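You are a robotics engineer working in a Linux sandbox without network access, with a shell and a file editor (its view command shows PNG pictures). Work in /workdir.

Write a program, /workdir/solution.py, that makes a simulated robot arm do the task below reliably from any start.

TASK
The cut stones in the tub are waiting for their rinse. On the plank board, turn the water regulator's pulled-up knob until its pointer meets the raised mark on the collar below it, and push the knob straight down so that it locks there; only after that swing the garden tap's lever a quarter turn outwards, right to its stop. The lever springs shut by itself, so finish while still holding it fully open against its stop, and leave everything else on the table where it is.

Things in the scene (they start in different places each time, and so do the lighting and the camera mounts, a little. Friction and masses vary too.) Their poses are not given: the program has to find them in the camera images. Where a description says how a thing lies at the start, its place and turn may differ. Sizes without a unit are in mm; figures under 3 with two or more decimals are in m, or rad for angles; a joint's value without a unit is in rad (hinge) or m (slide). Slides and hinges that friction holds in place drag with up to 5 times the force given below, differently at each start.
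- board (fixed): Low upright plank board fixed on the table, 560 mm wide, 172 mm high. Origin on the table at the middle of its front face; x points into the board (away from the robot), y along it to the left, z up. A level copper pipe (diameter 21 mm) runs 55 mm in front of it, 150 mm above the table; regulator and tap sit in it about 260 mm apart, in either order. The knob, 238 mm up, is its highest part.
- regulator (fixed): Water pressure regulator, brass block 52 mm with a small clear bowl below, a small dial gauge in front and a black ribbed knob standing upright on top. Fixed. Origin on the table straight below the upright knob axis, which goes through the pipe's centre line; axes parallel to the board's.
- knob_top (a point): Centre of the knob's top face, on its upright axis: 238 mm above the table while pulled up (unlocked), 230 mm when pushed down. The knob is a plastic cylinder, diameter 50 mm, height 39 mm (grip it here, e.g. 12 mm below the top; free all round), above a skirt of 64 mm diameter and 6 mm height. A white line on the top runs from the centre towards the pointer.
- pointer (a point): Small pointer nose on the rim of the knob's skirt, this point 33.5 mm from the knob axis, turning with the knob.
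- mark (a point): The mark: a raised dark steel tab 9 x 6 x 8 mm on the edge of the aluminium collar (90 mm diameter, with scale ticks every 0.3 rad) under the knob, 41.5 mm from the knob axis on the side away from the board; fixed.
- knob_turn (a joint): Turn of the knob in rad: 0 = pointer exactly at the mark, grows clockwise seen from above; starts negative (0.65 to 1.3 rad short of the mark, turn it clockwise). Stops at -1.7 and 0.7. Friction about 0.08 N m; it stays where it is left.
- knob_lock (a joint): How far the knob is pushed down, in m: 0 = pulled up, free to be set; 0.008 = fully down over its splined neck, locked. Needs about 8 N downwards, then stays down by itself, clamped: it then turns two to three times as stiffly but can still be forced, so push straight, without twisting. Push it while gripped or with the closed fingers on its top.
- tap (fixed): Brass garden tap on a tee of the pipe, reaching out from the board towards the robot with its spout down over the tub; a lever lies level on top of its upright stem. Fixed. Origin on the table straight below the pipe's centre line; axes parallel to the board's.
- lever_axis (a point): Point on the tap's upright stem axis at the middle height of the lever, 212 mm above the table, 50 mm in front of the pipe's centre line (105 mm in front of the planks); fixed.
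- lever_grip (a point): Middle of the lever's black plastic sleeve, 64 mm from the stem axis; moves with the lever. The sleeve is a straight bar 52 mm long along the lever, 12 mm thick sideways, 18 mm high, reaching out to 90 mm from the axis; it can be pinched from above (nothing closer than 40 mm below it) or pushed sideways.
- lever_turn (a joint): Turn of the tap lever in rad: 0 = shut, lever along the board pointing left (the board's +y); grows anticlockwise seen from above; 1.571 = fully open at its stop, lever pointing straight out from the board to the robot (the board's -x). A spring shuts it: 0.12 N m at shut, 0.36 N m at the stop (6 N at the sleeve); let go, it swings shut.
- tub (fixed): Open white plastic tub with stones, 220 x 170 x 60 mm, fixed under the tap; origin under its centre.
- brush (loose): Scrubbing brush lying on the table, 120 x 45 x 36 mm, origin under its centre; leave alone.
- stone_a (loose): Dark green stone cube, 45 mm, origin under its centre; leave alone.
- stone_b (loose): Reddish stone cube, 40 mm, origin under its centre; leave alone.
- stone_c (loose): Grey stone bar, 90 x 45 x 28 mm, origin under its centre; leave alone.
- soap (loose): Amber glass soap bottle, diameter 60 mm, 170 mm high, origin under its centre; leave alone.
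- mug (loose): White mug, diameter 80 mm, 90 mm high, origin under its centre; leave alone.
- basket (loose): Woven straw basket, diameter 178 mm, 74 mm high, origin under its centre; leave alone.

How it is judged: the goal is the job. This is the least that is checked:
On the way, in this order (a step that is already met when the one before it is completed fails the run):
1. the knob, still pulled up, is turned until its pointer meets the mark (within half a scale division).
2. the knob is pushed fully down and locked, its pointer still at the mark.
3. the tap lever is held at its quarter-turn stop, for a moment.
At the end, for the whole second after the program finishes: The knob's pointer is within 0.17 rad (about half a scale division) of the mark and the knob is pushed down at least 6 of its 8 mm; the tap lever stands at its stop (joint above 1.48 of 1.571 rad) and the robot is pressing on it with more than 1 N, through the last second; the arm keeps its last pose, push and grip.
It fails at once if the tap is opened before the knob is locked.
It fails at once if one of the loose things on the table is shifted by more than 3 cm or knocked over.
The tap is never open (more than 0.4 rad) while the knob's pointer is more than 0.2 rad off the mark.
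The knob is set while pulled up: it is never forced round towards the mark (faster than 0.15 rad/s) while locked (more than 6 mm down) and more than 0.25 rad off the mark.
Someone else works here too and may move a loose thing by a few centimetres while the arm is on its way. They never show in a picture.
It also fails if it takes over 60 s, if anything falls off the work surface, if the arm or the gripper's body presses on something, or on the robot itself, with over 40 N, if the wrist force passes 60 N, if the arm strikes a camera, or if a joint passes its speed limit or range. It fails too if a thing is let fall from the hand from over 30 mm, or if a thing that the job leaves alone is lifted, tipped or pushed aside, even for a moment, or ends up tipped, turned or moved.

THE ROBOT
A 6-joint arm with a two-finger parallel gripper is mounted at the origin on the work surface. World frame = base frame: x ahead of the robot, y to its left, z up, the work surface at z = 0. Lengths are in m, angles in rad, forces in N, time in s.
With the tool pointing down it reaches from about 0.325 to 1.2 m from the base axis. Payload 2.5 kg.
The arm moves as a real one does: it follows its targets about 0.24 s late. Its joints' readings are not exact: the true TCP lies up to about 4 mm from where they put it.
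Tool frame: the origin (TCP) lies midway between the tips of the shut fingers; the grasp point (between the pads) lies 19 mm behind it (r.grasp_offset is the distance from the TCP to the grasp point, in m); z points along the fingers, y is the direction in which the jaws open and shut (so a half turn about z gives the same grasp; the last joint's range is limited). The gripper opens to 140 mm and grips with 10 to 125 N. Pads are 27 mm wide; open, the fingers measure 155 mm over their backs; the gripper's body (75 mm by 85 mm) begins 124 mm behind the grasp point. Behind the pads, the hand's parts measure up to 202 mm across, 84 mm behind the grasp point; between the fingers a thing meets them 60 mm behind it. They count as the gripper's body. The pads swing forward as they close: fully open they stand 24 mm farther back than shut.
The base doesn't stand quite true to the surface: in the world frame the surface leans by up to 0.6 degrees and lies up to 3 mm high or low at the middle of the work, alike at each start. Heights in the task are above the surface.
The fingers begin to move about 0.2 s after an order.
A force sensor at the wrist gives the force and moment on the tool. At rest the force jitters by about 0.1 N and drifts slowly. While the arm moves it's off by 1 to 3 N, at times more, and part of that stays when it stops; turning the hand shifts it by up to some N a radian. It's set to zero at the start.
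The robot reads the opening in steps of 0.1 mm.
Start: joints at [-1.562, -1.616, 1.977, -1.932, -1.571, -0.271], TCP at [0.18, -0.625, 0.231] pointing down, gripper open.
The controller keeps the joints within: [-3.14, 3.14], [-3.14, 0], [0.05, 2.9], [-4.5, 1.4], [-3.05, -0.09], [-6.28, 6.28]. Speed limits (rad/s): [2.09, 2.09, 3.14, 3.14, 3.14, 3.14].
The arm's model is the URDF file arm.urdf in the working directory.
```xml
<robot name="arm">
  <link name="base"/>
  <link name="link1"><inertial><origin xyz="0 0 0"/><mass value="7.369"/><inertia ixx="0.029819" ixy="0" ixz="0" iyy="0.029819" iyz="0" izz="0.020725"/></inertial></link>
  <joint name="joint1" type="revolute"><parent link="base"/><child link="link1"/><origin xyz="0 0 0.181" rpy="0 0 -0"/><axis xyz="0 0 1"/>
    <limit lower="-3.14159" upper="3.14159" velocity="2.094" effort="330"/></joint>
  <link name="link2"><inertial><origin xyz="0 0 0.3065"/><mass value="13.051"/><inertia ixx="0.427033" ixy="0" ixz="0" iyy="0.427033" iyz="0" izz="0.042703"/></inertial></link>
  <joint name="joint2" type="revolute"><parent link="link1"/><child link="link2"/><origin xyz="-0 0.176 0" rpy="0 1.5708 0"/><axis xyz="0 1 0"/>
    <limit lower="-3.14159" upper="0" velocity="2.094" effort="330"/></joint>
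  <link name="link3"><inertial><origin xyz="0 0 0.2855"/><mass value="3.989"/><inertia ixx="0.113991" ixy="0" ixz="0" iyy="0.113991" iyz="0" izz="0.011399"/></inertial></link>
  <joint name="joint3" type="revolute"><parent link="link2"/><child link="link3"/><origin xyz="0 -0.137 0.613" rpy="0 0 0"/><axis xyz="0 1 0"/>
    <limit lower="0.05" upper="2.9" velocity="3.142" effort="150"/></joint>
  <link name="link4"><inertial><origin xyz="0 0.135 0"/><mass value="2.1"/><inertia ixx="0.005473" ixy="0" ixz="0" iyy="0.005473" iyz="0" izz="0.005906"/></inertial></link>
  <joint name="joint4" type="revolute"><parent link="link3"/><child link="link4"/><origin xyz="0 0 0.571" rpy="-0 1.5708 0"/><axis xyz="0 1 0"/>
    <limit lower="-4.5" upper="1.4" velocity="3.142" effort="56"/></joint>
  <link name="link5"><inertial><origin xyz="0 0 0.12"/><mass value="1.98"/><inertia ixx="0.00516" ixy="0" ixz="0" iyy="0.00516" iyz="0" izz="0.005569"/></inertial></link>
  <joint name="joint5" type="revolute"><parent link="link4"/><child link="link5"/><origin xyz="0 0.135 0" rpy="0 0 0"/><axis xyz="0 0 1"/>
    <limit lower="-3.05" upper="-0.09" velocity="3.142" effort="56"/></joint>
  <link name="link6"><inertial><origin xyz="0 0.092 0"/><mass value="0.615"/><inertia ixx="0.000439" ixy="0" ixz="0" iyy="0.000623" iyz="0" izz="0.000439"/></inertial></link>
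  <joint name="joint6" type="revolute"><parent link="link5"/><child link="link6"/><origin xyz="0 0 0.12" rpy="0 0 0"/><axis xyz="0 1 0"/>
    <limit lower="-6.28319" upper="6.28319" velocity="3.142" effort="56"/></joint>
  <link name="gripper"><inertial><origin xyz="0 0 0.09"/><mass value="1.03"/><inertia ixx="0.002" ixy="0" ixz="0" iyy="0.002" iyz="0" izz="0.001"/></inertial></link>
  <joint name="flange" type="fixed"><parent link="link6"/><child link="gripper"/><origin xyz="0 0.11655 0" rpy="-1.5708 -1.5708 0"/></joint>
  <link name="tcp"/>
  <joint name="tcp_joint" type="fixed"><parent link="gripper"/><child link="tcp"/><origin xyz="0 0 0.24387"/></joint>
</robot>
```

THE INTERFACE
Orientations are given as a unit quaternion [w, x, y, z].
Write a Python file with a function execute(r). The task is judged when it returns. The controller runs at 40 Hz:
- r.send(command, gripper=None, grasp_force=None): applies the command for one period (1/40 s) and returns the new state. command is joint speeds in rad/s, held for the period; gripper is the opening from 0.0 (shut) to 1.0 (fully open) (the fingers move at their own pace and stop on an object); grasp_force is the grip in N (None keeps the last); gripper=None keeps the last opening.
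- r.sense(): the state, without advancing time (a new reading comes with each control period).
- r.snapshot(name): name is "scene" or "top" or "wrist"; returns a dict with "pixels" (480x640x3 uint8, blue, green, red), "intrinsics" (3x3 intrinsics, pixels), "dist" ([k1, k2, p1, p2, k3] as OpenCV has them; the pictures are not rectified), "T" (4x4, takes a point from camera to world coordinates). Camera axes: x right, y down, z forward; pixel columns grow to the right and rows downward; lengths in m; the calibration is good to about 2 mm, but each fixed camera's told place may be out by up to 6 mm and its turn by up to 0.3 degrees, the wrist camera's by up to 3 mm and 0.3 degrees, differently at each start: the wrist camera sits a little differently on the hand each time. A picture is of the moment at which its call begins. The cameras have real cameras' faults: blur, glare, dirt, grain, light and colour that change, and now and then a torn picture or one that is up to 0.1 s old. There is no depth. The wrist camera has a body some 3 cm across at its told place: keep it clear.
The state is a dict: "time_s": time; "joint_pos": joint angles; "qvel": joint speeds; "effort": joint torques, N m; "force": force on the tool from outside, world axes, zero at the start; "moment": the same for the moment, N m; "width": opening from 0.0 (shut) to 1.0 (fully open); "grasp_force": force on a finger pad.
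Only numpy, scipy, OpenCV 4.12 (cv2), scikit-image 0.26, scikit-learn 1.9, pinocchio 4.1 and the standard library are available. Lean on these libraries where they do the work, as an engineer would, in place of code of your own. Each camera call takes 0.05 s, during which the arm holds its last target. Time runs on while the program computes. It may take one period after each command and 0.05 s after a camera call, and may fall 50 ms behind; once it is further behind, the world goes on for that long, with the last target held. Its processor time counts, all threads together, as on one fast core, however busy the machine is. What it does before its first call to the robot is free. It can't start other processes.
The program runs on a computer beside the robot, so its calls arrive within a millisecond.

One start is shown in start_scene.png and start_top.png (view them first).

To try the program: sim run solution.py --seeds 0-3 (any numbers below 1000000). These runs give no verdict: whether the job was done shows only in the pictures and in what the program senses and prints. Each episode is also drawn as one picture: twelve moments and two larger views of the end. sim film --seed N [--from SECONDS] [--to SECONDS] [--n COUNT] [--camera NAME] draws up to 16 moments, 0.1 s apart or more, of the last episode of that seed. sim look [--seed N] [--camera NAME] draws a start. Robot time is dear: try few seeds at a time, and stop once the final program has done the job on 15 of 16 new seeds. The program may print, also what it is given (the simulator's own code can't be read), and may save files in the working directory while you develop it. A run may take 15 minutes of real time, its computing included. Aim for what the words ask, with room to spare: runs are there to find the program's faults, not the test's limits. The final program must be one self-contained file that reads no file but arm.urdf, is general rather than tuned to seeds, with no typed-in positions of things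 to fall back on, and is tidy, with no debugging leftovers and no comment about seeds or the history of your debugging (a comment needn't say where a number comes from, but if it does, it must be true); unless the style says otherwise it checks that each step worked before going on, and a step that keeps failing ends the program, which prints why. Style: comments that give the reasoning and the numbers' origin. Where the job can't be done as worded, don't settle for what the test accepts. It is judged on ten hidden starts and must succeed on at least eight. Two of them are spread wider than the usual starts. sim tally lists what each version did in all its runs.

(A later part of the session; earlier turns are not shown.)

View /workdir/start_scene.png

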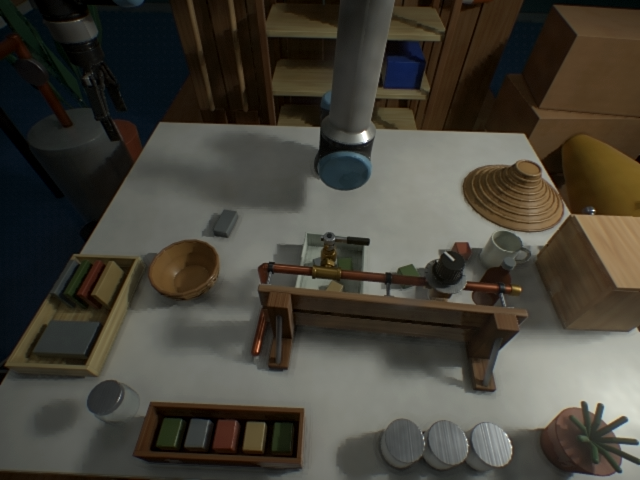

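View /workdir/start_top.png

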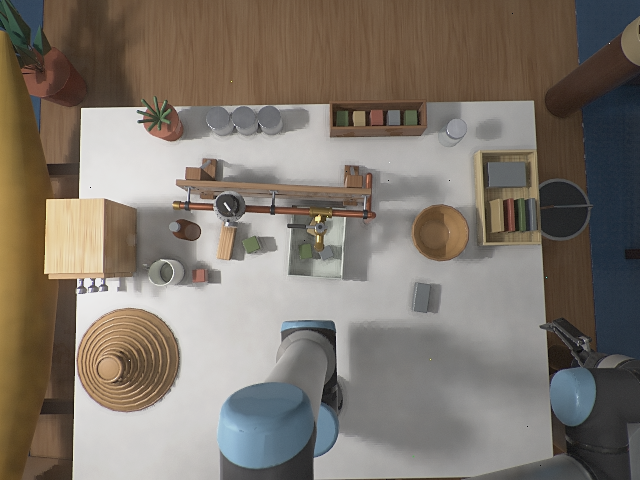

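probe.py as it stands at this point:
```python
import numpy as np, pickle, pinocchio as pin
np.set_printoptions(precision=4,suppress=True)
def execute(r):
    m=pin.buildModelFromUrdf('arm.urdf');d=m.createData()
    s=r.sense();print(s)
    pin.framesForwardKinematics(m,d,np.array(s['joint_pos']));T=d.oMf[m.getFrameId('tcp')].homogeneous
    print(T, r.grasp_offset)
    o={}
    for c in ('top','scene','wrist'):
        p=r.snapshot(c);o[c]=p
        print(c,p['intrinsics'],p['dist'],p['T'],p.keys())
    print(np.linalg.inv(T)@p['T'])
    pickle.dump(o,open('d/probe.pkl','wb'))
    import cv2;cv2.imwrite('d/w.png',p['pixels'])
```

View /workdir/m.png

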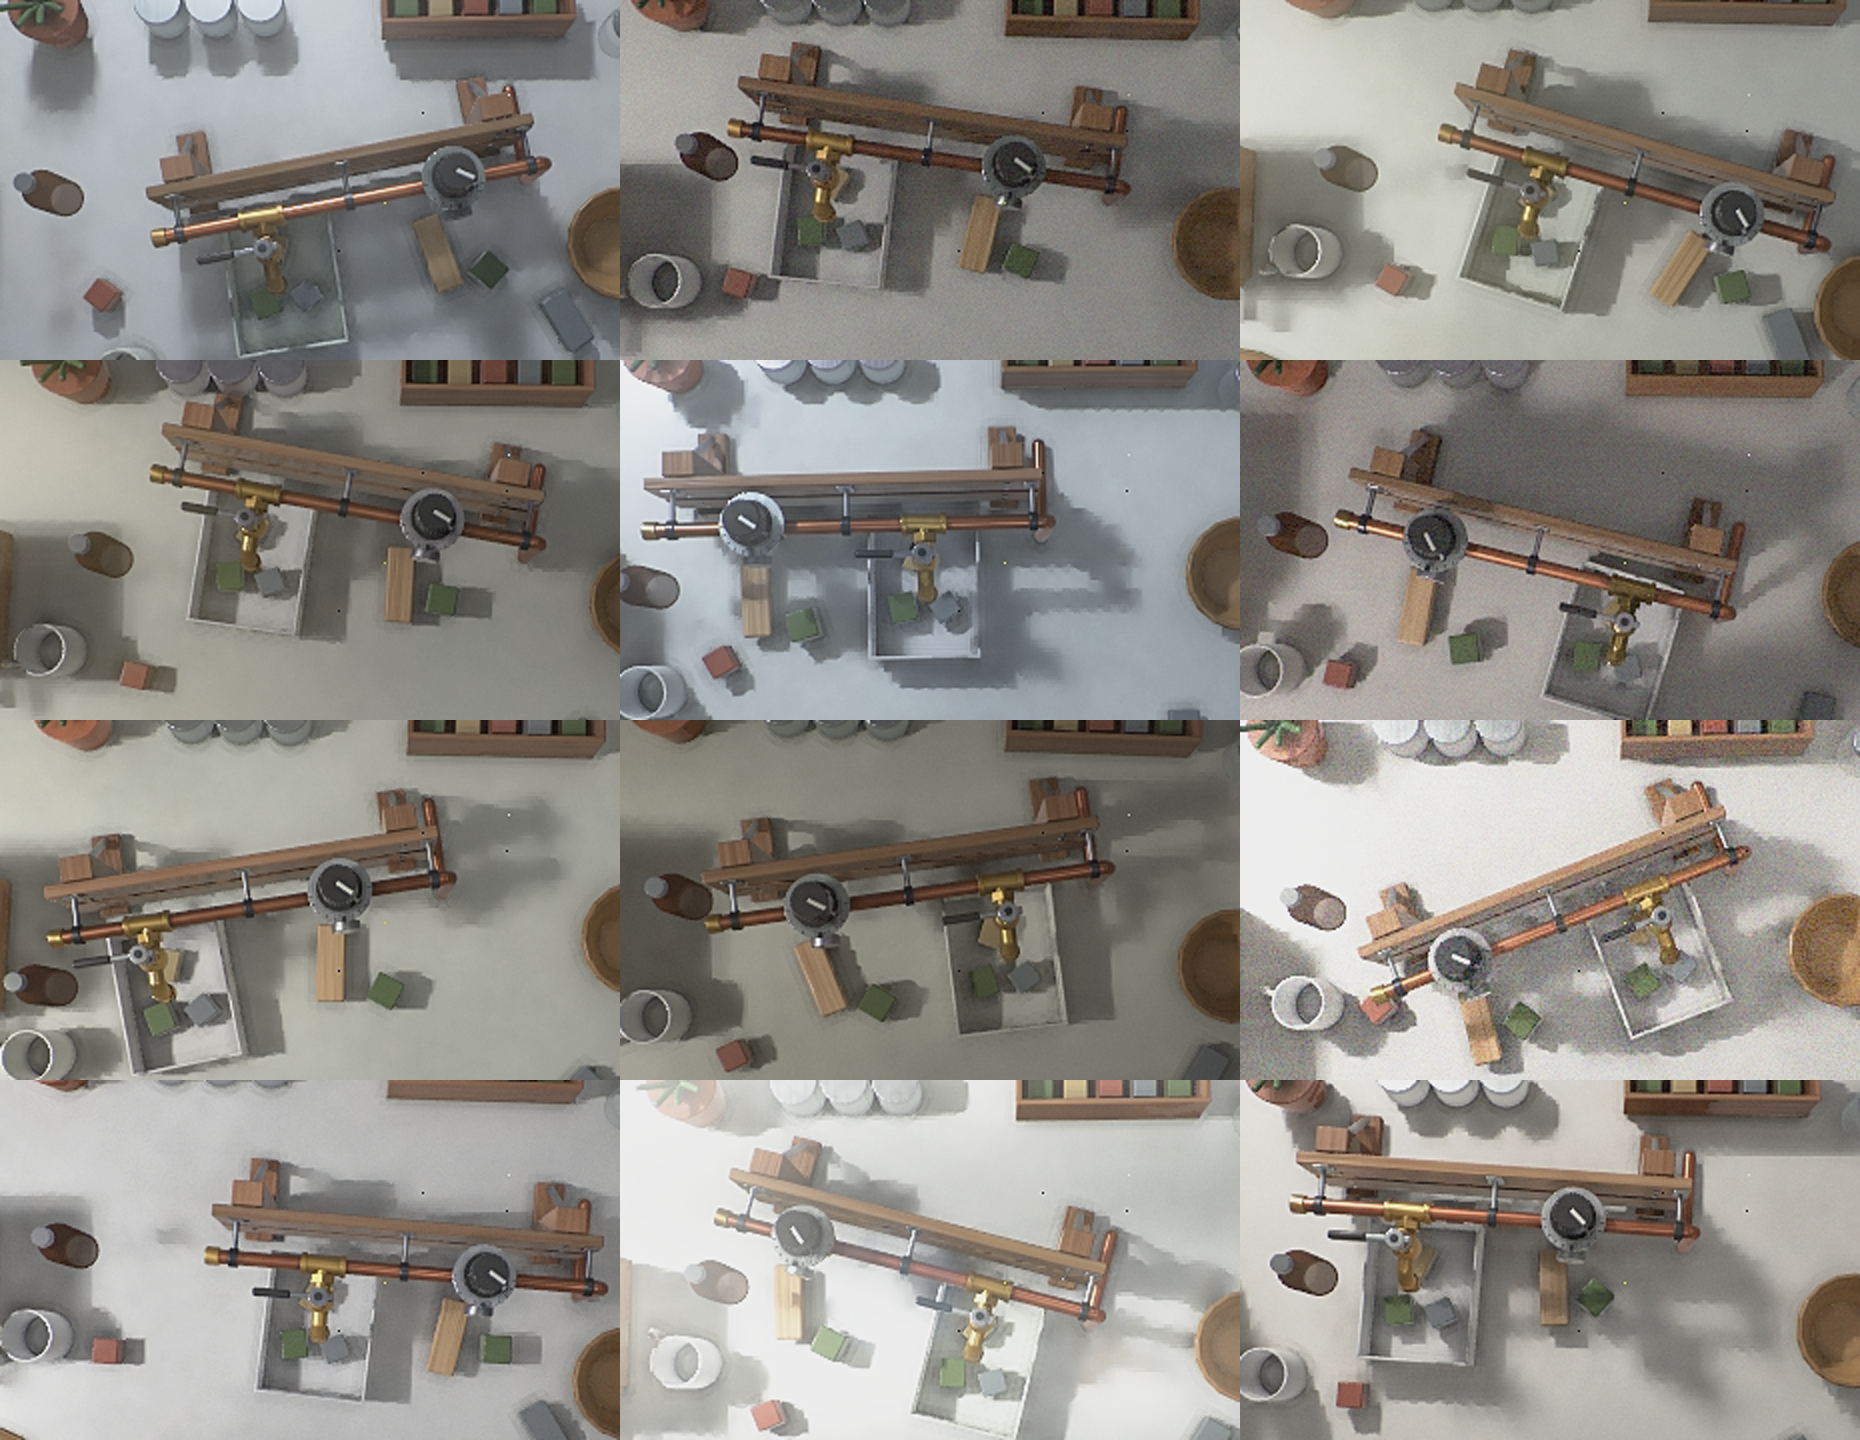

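```bash
cd /workdir; cat > vis.py <<'E'
import numpy as np, cv2
from scipy import ndimage
PIPE_Z=.150; KNOB_Z=.238; LEVER_Z=.212; STEM_OUT=.050
def axes(yaw):
    c,s=np.cos(yaw),np.sin(yaw)
    return np.array([c,s]),np.array([-s,c])
def project(shot,pts):
    T=shot['T'];K=shot['intrinsics'];k1,k2,p1,p2,k3=shot['dist']
    c=(pts-T[:3,3])@T[:3,:3]
    x,y=c[...,0]/c[...,2],c[...,1]/c[...,2]
    r2=x*x+y*y;g=1+r2*(k1+r2*(k2+r2*k3))
    u=x*g+2*p1*x*y+p2*(r2+2*x*x);v=y*g+p1*(r2+2*y*y)+2*p2*x*y
    return K[0,0]*u+K[0,2],K[1,1]*v+K[1,2]
def sample(shot,img,xy,z):
    u,v=project(shot,np.concatenate([xy,np.broadcast_to(z,xy.shape[:-1])[...,None]],-1))
    return cv2.remap(img,u.astype('f4'),v.astype('f4'),cv2.INTER_LINEAR,borderMode=cv2.BORDER_REPLICATE)
def grid(o,yaw,xs,ys):
    ex,ey=axes(yaw)
    return o+xs[:,None,None]*ex+ys[None,:,None]*ey
def cues(shot):
    im=cv2.GaussianBlur(shot['pixels'].astype('f4'),(0,0),.7)+8
    L=np.log(im)
    L-=np.median(L[120:360:4,160:480:4].reshape(-1,3),0)
    b,g,r=cv2.split(L)
    return r-g, (g-b)-(r-g), (r+g+b)/3
def survey(shot):
    red,brass,lum=cues(shot)
    red=np.clip(red,0,.5)
    st=.004
    xs=np.arange(-.45,.45,st);ys=np.arange(-.6,.6,2*st);o=np.array([.65,0.])
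    best=None
    for yaw in np.arange(-.8,.8,.02):
        m=sample(shot,red,grid(o,yaw,xs,ys),PIPE_Z)
        m=cv2.blur(m,(66,3))
        sh=lambda d:np.roll(m,-int(round(d/st)),0)
        sc=np.minimum(m-sh(-.02),1.5*(m-sh(.02)))+.5*np.minimum(sh(.064),m)
        i,j=np.unravel_index(sc.argmax(),sc.shape)
        if best is None or sc[i,j]>best[0]:best=(sc[i,j],yaw,grid(o,yaw,xs[i:i+1],ys[j:j+1])[0,0])
    s0,yaw,mid=best
    ys=np.arange(-.26,.26,.002)
    def disc(img,z,r0,r1):
        p=np.array([[r*np.cos(a),r*np.sin(a)] for r in np.linspace(r0,r1,3) for a in np.arange(0,6.28,.3)])
        return sample(shot,img,grid(mid,yaw,np.zeros(1),ys)[0][:,None]+p,z)
    dark=np.percentile(disc(lum,KNOB_Z-.005,.010,.020),70,axis=1)
    ring=np.median(disc(lum,.195,.036,.041),axis=1)
    kr=np.abs(disc(red,KNOB_Z,.005,.03)).mean(1)
    ks=ring-dark-3*kr
    k=ks.argmax()
    tee=ndimage.uniform_filter1d(sample(shot,brass,grid(mid,yaw,np.linspace(-.008,.008,5),ys),PIPE_Z).mean(0),30)
    body=ndimage.uniform_filter1d(sample(shot,brass,grid(mid,yaw,np.linspace(-.11,-.015,25),ys),PIPE_Z).mean(0),10)
    ts=np.where(np.abs(np.abs(ys-ys[k])-.26)<.08,tee+body,-9)
    t=ts.argmax()
    ex,ey=axes(yaw)
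    return yaw,mid+ys[k]*ey,mid+ys[t]*ey-STEM_OUT*ex,(s0,ks[k],np.max(ks[np.abs(ys-ys[k])>.04]),ts[t],ys[k],ys[t])
E
cat > t1.py <<'E'
from vis import *
import pickle,time
np.set_printoptions(precision=3,suppress=True)
p=pickle.load(open('d/probe.pkl','rb'))['top'];o=[]
for i in range(1,41):
    p['pixels']=im=cv2.imread(f'tops/look_{i}.png');t=time.time()
    yaw,k,a,s=survey(p);print(i,round(yaw,2),k,a,np.array(s),round(time.time()-t,2))
    for q,z in((k,KNOB_Z),(a,LEVER_Z),(a+.064*axes(yaw)[1],LEVER_Z)):
        u,v=project(p,np.r_[q,z]);cv2.circle(im,(int(round(u)),int(round(v))),2,(0,255,0),-1)
    o.append(im[115:295,135:445])
cv2.imwrite('m.png',np.vstack([np.hstack(o[i:i+5]) for i in range(0,40,5)]))
E
python3 t1.py
```

View /workdir/m.png

```text
1 0.18 [ 0.572 -0.163] [0.474 0.096] [ 0.276  0.34  -0.043  0.243 -0.162  0.11 ] 0.11
2 -0.16 [ 0.59  -0.085] [0.582 0.183] [ 0.344  0.438 -0.094  0.352 -0.142  0.122] 0.11
3 -0.3 [ 0.523 -0.214] [0.555 0.057] [ 0.302  0.647 -0.011  0.406 -0.122  0.146] 0.11
4 -0.18 [ 0.603 -0.136] [0.598 0.115] [ 0.291  0.56  -0.027  0.38  -0.142  0.104] 0.11
5 0.02 [0.595 0.273] [0.549 0.042] [ 0.274  0.507 -0.127  0.264  0.146 -0.084] 0.11
6 -0.26 [0.577 0.185] [ 0.459 -0.065] [ 0.285  0.492  0.044  0.446  0.152 -0.12 ] 0.1
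7 0.14 [ 0.585 -0.009] [0.497 0.253] [ 0.339  0.631 -0.108  0.36  -0.144  0.128] 0.1
8 0.14 [0.569 0.187] [ 0.555 -0.068] [ 0.327  0.381 -0.193  0.337  0.108 -0.142] 0.1
9 0.38 [0.492 0.152] [ 0.544 -0.113] [ 0.296  0.521 -0.053  0.373  0.16  -0.106] 0.11
10 -0.08 [ 0.551 -0.205] [0.519 0.023] [ 0.337  0.58  -0.075  0.399 -0.124  0.1  ] 0.11
11 -0.26 [0.602 0.187] [ 0.492 -0.033] [ 0.222  0.241 -0.065  0.217  0.144 -0.096] 0.11
12 -0.08 [ 0.628 -0.   ] [0.597 0.237] [ 0.324  0.677 -0.023  0.326 -0.13   0.104] 0.11
13 0.04 [ 0.578 -0.055] [0.518 0.199] [ 0.271  0.482 -0.067  0.262 -0.084  0.172] 0.11
14 0.12 [0.632 0.099] [ 0.613 -0.16 ] [ 0.336  0.321 -0.038  0.247  0.116 -0.138] 0.11
15 -0.4 [0.601 0.075] [ 0.47  -0.106] [ 0.313  0.608 -0.062  0.336  0.138 -0.08 ] 0.11
16 0.02 [ 0.56  -0.184] [0.505 0.039] [ 0.325  0.511 -0.036  0.35  -0.126  0.098] 0.11
17 -0.62 [ 0.608 -0.034] [ 0.412 -0.223] [ 0.31   0.524 -0.008  0.337  0.116 -0.152] 0.1
18 -0.08 [0.607 0.19 ] [ 0.536 -0.075] [ 0.323  0.433  0.023  0.405  0.114 -0.156] 0.1
19 0.08 [0.505 0.179] [ 0.475 -0.066] [ 0.297  0.792  0.025  0.413  0.118 -0.124] 0.1
20 0.04 [0.621 0.173] [ 0.581 -0.067] [ 0.329  0.51  -0.087  0.304  0.094 -0.144] 0.11
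21 0.08 [0.5   0.142] [ 0.471 -0.125] [ 0.356  0.464  0.226  0.335  0.138 -0.126] 0.11
22 0.18 [0.551 0.106] [ 0.551 -0.172] [ 0.36   0.519  0.045  0.365  0.138 -0.136] 0.11
23 -0.26 [ 0.522 -0.086] [0.543 0.188] [ 0.32   0.754 -0.014  0.414 -0.108  0.162] 0.1
24 0.1 [ 0.556 -0.204] [0.482 0.035] [ 0.312  0.6   -0.14   0.336 -0.122  0.124] 0.1
25 -0.5 [ 0.491 -0.253] [ 0.569 -0.006] [ 0.329  0.488 -0.047  0.378 -0.154  0.1  ] 0.1
26 0.32 [0.505 0.064] [ 0.54  -0.203] [ 0.349  0.558 -0.087  0.294  0.114 -0.15 ] 0.1
27 -0.62 [ 0.499 -0.222] [0.604 0.011] [ 0.312  0.528  0.005  0.452 -0.124  0.126] 0.1
28 -0.2 [ 0.591 -0.078] [0.59  0.165] [ 0.277  0.563 -0.012  0.306 -0.128  0.11 ] 0.1
29 -0.4 [ 0.474 -0.143] [0.524 0.103] [ 0.322  0.648  0.07   0.411 -0.144  0.102] 0.1
30 -0.14 [0.582 0.048] [ 0.495 -0.21 ] [ 0.317  0.539  0.011  0.409  0.134 -0.134] 0.09
31 -0.06 [ 0.577 -0.248] [ 0.542 -0.002] [ 0.297  0.432 -0.061  0.316 -0.148  0.096] 0.1
32 0.12 [0.576 0.263] [ 0.559 -0.017] [ 0.258  0.35  -0.066  0.265  0.142 -0.134] 0.1
33 -0.52 [ 0.459 -0.169] [0.542 0.078] [ 0.314  0.598  0.139  0.412 -0.138  0.118] 0.1
34 0.08 [0.57  0.266] [0.54  0.023] [ 0.301  0.495 -0.032  0.309  0.12  -0.12 ] 0.1
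35 -0.16 [0.539 0.05 ] [ 0.453 -0.165] [ 0.336  0.61   0.104  0.382  0.104 -0.122] 0.11
36 -0.12 [ 0.526 -0.174] [0.51 0.11] [ 0.292  0.53  -0.106  0.275 -0.156  0.124] 0.1
37 0.1 [ 0.564 -0.244] [0.487 0.024] [ 0.286  0.644 -0.051  0.241 -0.122  0.152] 0.11
38 -0.38 [ 0.592 -0.065] [ 0.458 -0.266] [ 0.295  0.328 -0.024  0.409  0.094 -0.142] 0.11
39 0.04 [0.532 0.201] [ 0.492 -0.054] [ 0.209  0.654 -0.002  0.18   0.118 -0.136] 0.12
40 0.04 [0.513 0.065] [ 0.474 -0.197] [ 0.335  0.579  0.036  0.325  0.134 -0.126] 0.12
```

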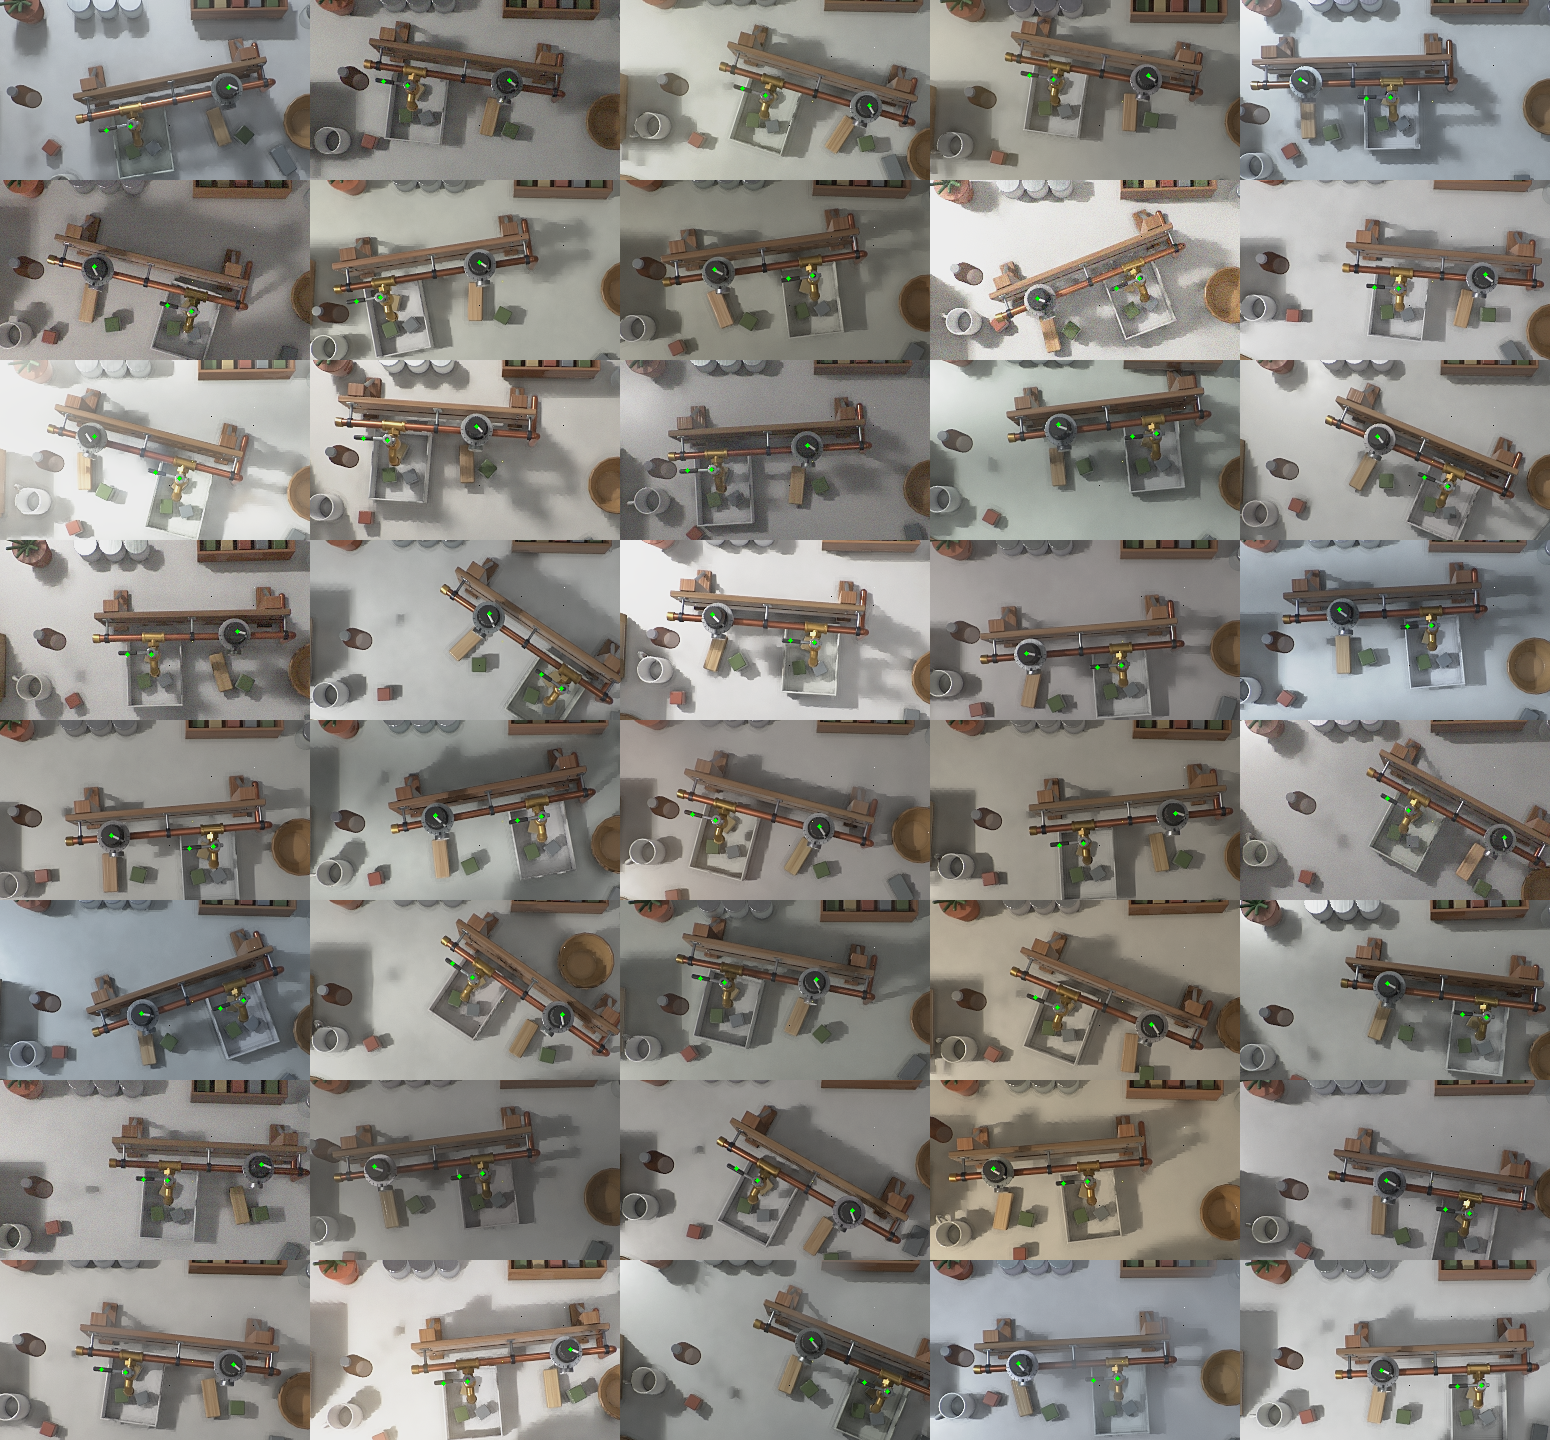

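```bash
cd /workdir; cat > mot.py <<'E'
import pinocchio as pin
DT=1/40
def down(yaw):
    c,s=np.cos(yaw),np.sin(yaw)
    return np.array([[c,s,0],[s,-c,0],[0,0,-1.]])
class Arm:
    def __init__(s,r):
        s.r=r;s.m=pin.buildModelFromUrdf('arm.urdf');s.d=s.m.createData();s.f=s.m.getFrameId('tcp')
        s.state=r.sense();s.q=np.array(s.state['joint_pos']);T=s.fk(s.q)
        s.pose=np.r_[T.translation,np.arctan2(T.rotation[1,0],T.rotation[0,0])]
        s.log=[]
    def fk(s,q):
        pin.framesForwardKinematics(s.m,s.d,np.asarray(q));return s.d.oMf[s.f].copy()
    def ik(s,pose,q):
        for _ in range(10):
            T=s.fk(q);e=np.r_[pose[:3]-T.translation,pin.log3(down(pose[3])@T.rotation.T)]
            if np.abs(e).max()<1e-6:break
            q=q+np.linalg.solve(pin.computeFrameJacobian(s.m,s.d,q,s.f,pin.LOCAL_WORLD_ALIGNED),e)
        return q
    def actual(s):
        T=s.fk(s.state['joint_pos']);a=np.arctan2(T.rotation[1,0],T.rotation[0,0])
        return np.r_[T.translation,s.pose[3]+(a-s.pose[3]+np.pi)%(2*np.pi)-np.pi]
    def step(s,pose=None,**k):
        if pose is not None:s.pose=np.array(pose)
        v=np.clip((s.ik(s.pose,s.q)-s.q)/DT,-1.8,1.8);s.q=s.q+v*DT
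        s.state=st=s.r.send(v,**k)
        s.log.append(np.r_[st['time_s'],s.pose,s.actual(),st['force'],st['moment'],st['width'],st['grasp_force']])
    def wait(s,t,**k):
        for _ in range(int(round(t/DT))):s.step(**k)
    def move(s,goal,v=.25,w=1.1):
        a=s.pose.copy();goal=np.array(goal)
        T=max(np.linalg.norm(goal[:3]-a[:3])/v,abs(goal[3]-a[3])/w,.4)*1.5
        n=int(T/DT)
        for t in np.arange(1,n+1)/n:s.step(a+(goal-a)*t*t*(3-2*t))
E
cat > p2.py <<'E'
import pickle
np.set_printoptions(precision=4,suppress=True)
def execute(r):
    a=Arm(r);top=r.snapshot('top');yaw,k,t,sc=survey(top);print(yaw,k,t)
    ex,ey=axes(yaw);S=[]
    def snap(n):
        a.wait(.6);p=r.snapshot('wrist');p['n']=n;p['act']=a.actual();S.append(p);print(n,a.state['time_s'],a.actual()-a.pose,a.state['force'])
    a.move(a.pose+[0,0,.12,0])
    H=yaw-np.pi
    a.move(np.r_[k,.33,H],v=.45);snap('k33')
    a.move(np.r_[k,.26,H]);snap('k26')
    a.move(np.r_[k+.06*ex,.26,H]);snap('k26c')
    a.move(np.r_[k,.26,H+np.pi]);snap('k26r')
    a.move(np.r_[k,.28,H+np.pi]);
    g=t+.064*ey
    a.move(np.r_[g,.28,yaw-np.pi/2]);snap('l28')
    a.move(np.r_[g,.24,yaw-np.pi/2]);snap('l24')
    pickle.dump(dict(S=S,yaw=yaw,k=k,t=t,top=top,log=np.array(a.log)),open('d/p2_%d.pkl'%(abs(k[0]*1e4)),'wb'))
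E
cat vis.py mot.py p2.py > probe.py; sim run probe.py --seeds 1-2;  python3 -c "
import cv2,numpy as np,pickle,glob
for n,f in enumerate(sorted(glob.glob('d/p2_*'))):
    im=[s['pixels'] for s in pickle.load(open(f,'rb'))['S']]
    cv2.imwrite(f'm{n}.png',np.vstack([np.hstack(im[i:i+3]) for i in (0,3)]))"
```

View /workdir/m0.png

View /workdir/m1.png

```text
seed 1: ran (17.1 s, 0.07 s of it while the program computed)
  peaks (forces smoothed over 0.04 s; joint_speed as a share of its limit): {'wrist_N': 1.17, 'joint_speed': 0.57}
  printed:
    0.18000000000000083 [ 0.5697 -0.1508] [0.4715 0.1098]
    k33 3.7 [-0.0002 -0.0002  0.      0.0007] [-1.1397  0.4193 -0.4102]
    k26 4.95 [-0.     -0.      0.0003 -0.    ] [-1.2622  0.1714  0.2292]
    k26c 6.2 [-0.0002 -0.     -0.      0.    ] [-1.6063  0.6666  0.0694]
    k26r 11.125 [-0.      0.     -0.     -0.0004] [ 0.8194  1.4789 -0.1043]
    l28 14.5 [ 0.0001 -0.0001  0.      0.0008] [-0.3069  0.3172 -0.3573]
    l24 15.75 [-0.     -0.      0.0002  0.    ] [-0.282   0.1338 -0.2874]
seed 2: ran (17.52 s, 0.07 s of it while the program computed)
  peaks (forces smoothed over 0.04 s; joint_speed as a share of its limit): {'wrist_N': 1.17, 'joint_speed': 0.57}
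  printed:
    -0.13999999999999946 [ 0.5919 -0.0827] [0.5798 0.1897]
    k33 4.125 [-0.0001 -0.0002  0.      0.0006] [-0.5189 -0.5411  0.2213]
    k26 5.375 [-0.     -0.      0.0003  0.    ] [-0.7272  0.0496  0.0615]
    k26c 6.625 [-0.0002  0.     -0.     -0.    ] [-0.7977 -0.5086  0.0266]
    k26r 11.55 [ 0.     -0.      0.     -0.0004] [0.0311 0.2276 0.3308]
    l28 14.925 [ 0.     -0.0002 -0.      0.0008] [-0.3337 -0.2781 -0.2098]
    l24 16.175 [-0.      0.      0.0002 -0.    ] [-0.2978 -0.0713  0.3462]
seed 1 drawn, picture: /workdir/pics/film_3_1.png
seed 2 drawn, picture: /workdir/pics/film_3_2.png
2 run
```

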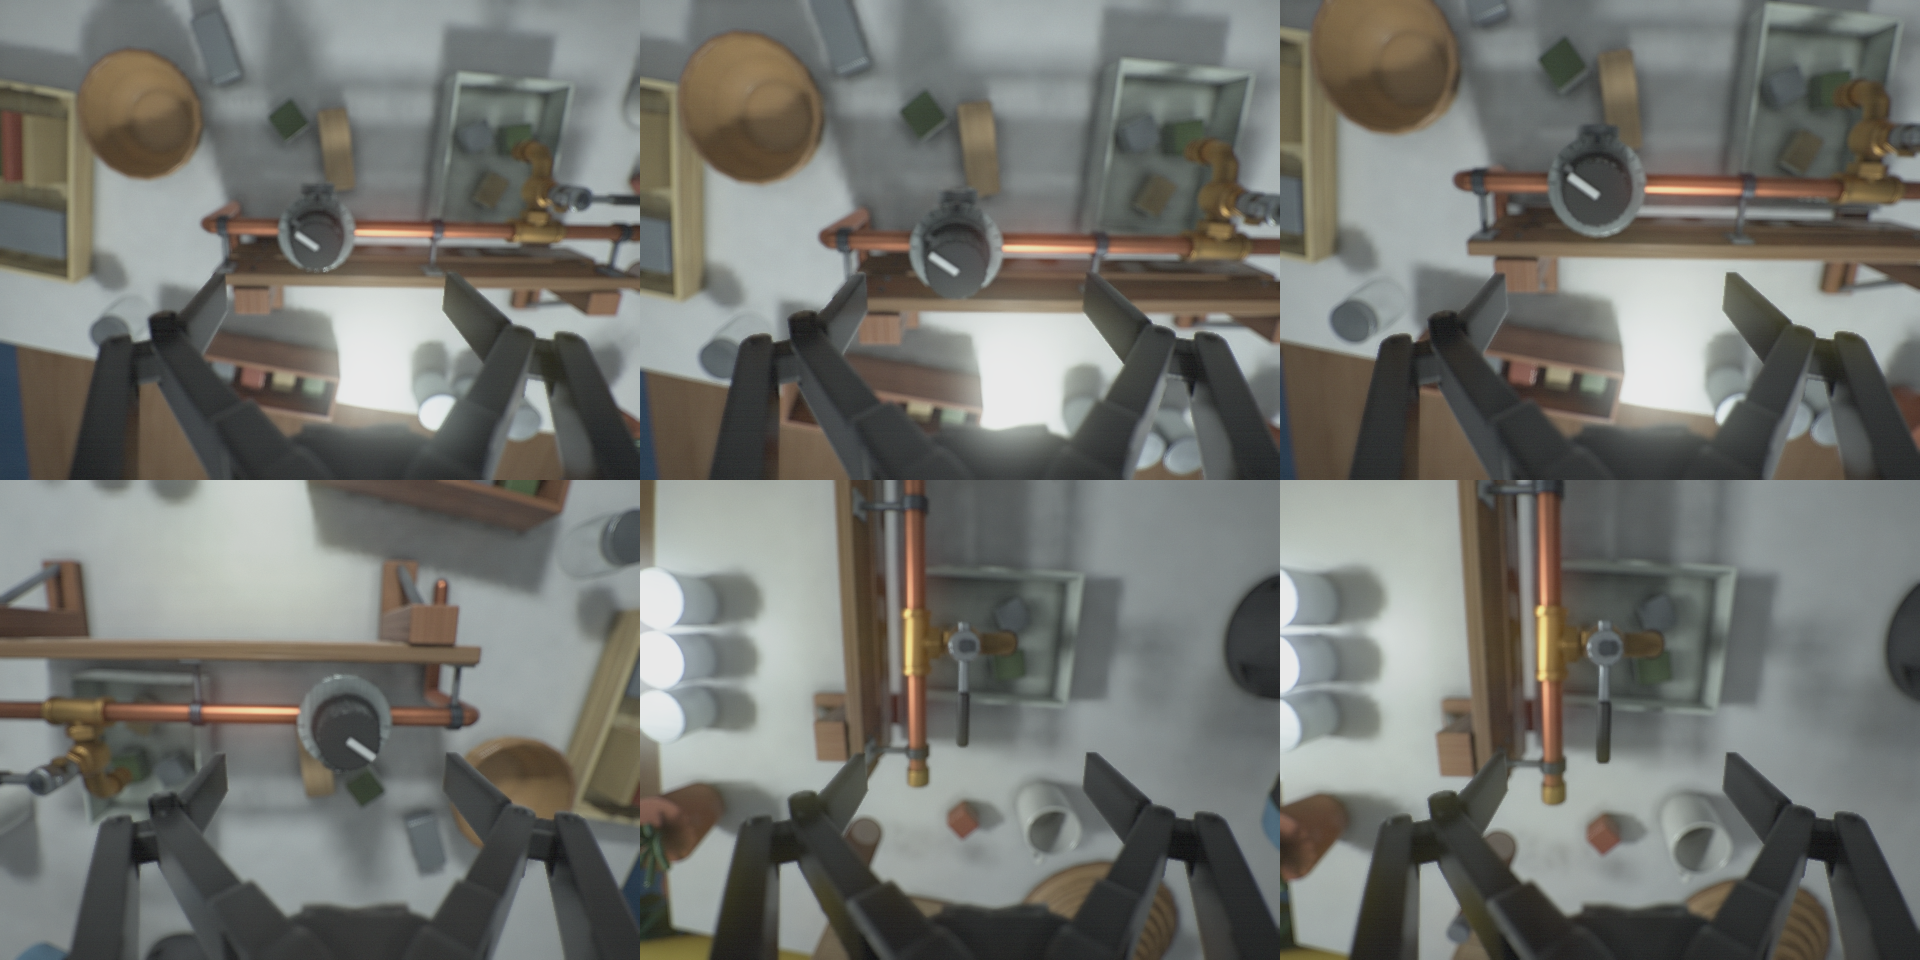

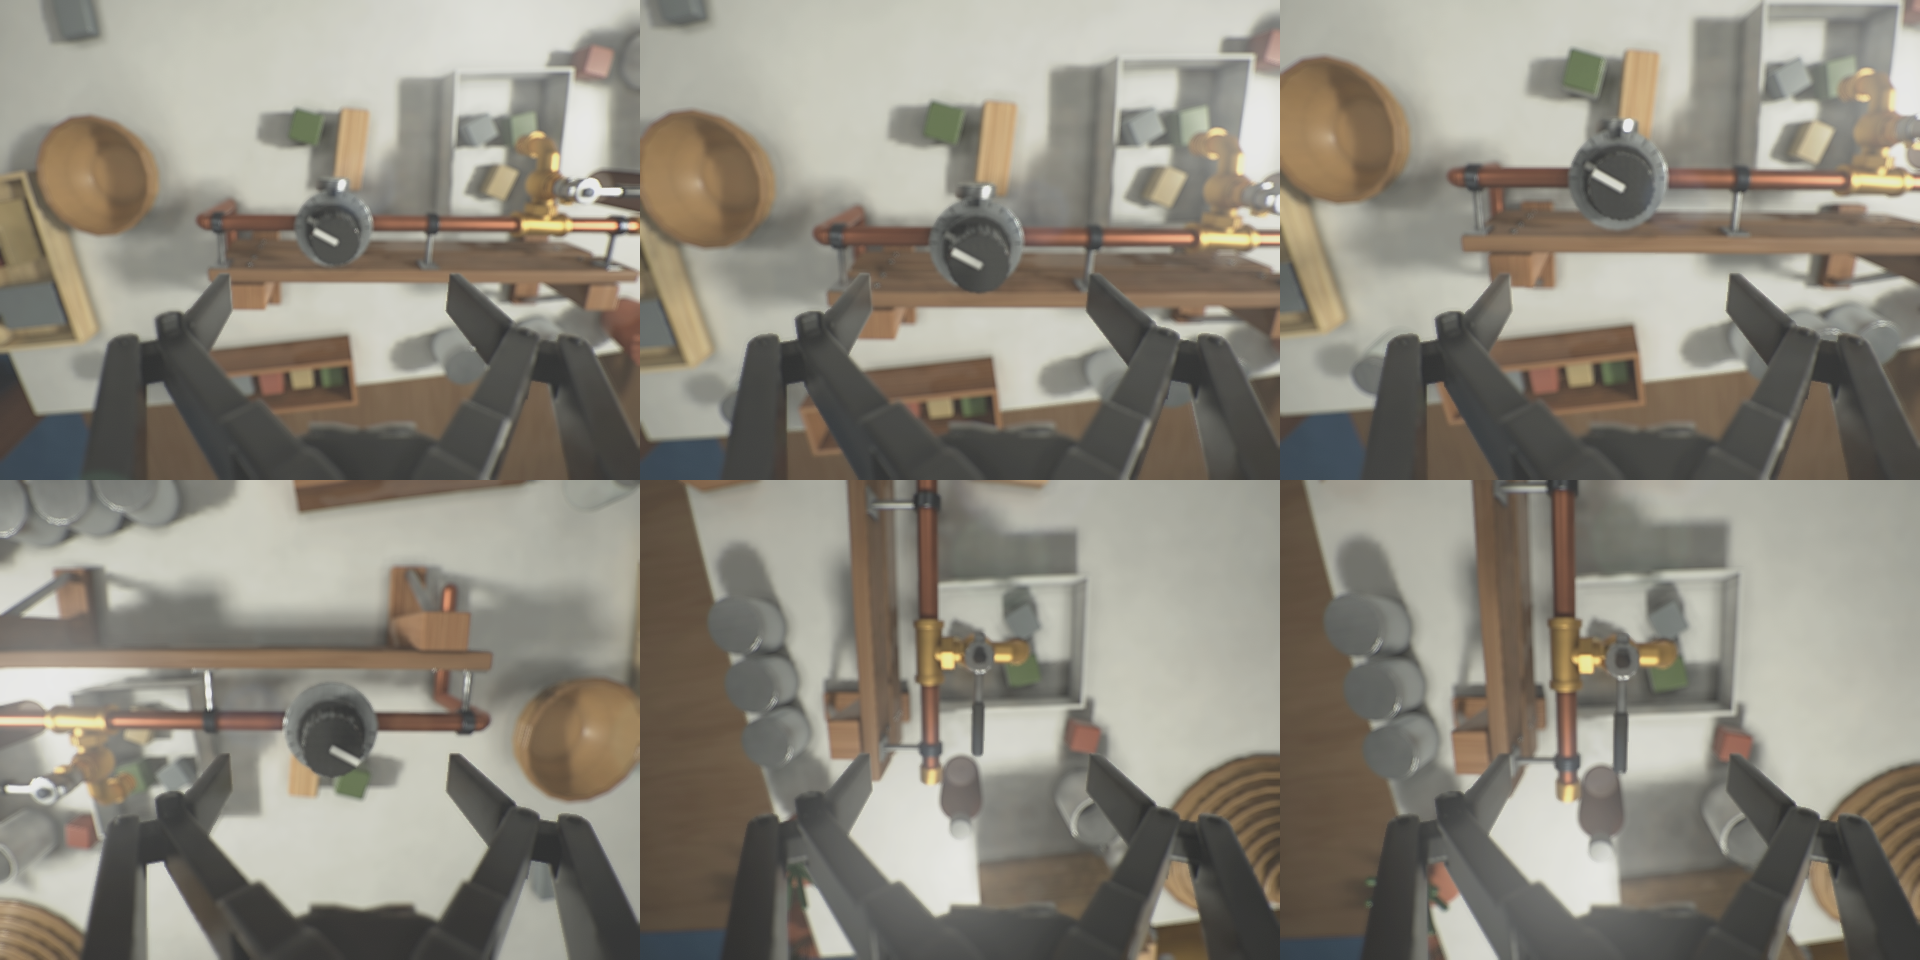

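```bash
cd /workdir; cat > t2.py <<'E'
from vis import *
import pickle,glob
rows=[]
for n,f in enumerate(sorted(glob.glob('d/p2_*'))):
    D=pickle.load(open(f,'rb'));S=D['S'];a=-np.arange(-.07,.07,.0003)
    rows.append(np.hstack([sample(s,s['pixels'],grid(D['k'],D['yaw'],a,a),z) for s,z in ((S[1],.238),(S[1],.19),(S[2],.19),(S[3],.238))]))
    rows.append(np.hstack([sample(s,s['pixels'],grid(D['t']+.04*axes(D['yaw'])[1],D['yaw'],a,a),z) for s,z in ((S[2],.22),(S[4],.218),(S[5],.218),(S[5],.15))]))
im=np.vstack(rows)
cv2.imwrite('m.png',np.clip(im*1.5,0,255))
E
python3 t2.py
```

View /workdir/m.png

```text
[ WARN:0@0.599] global loadsave.cpp:1063 imwrite_ Unsupported depth image for selected encoder is fallbacked to CV_8U.
```

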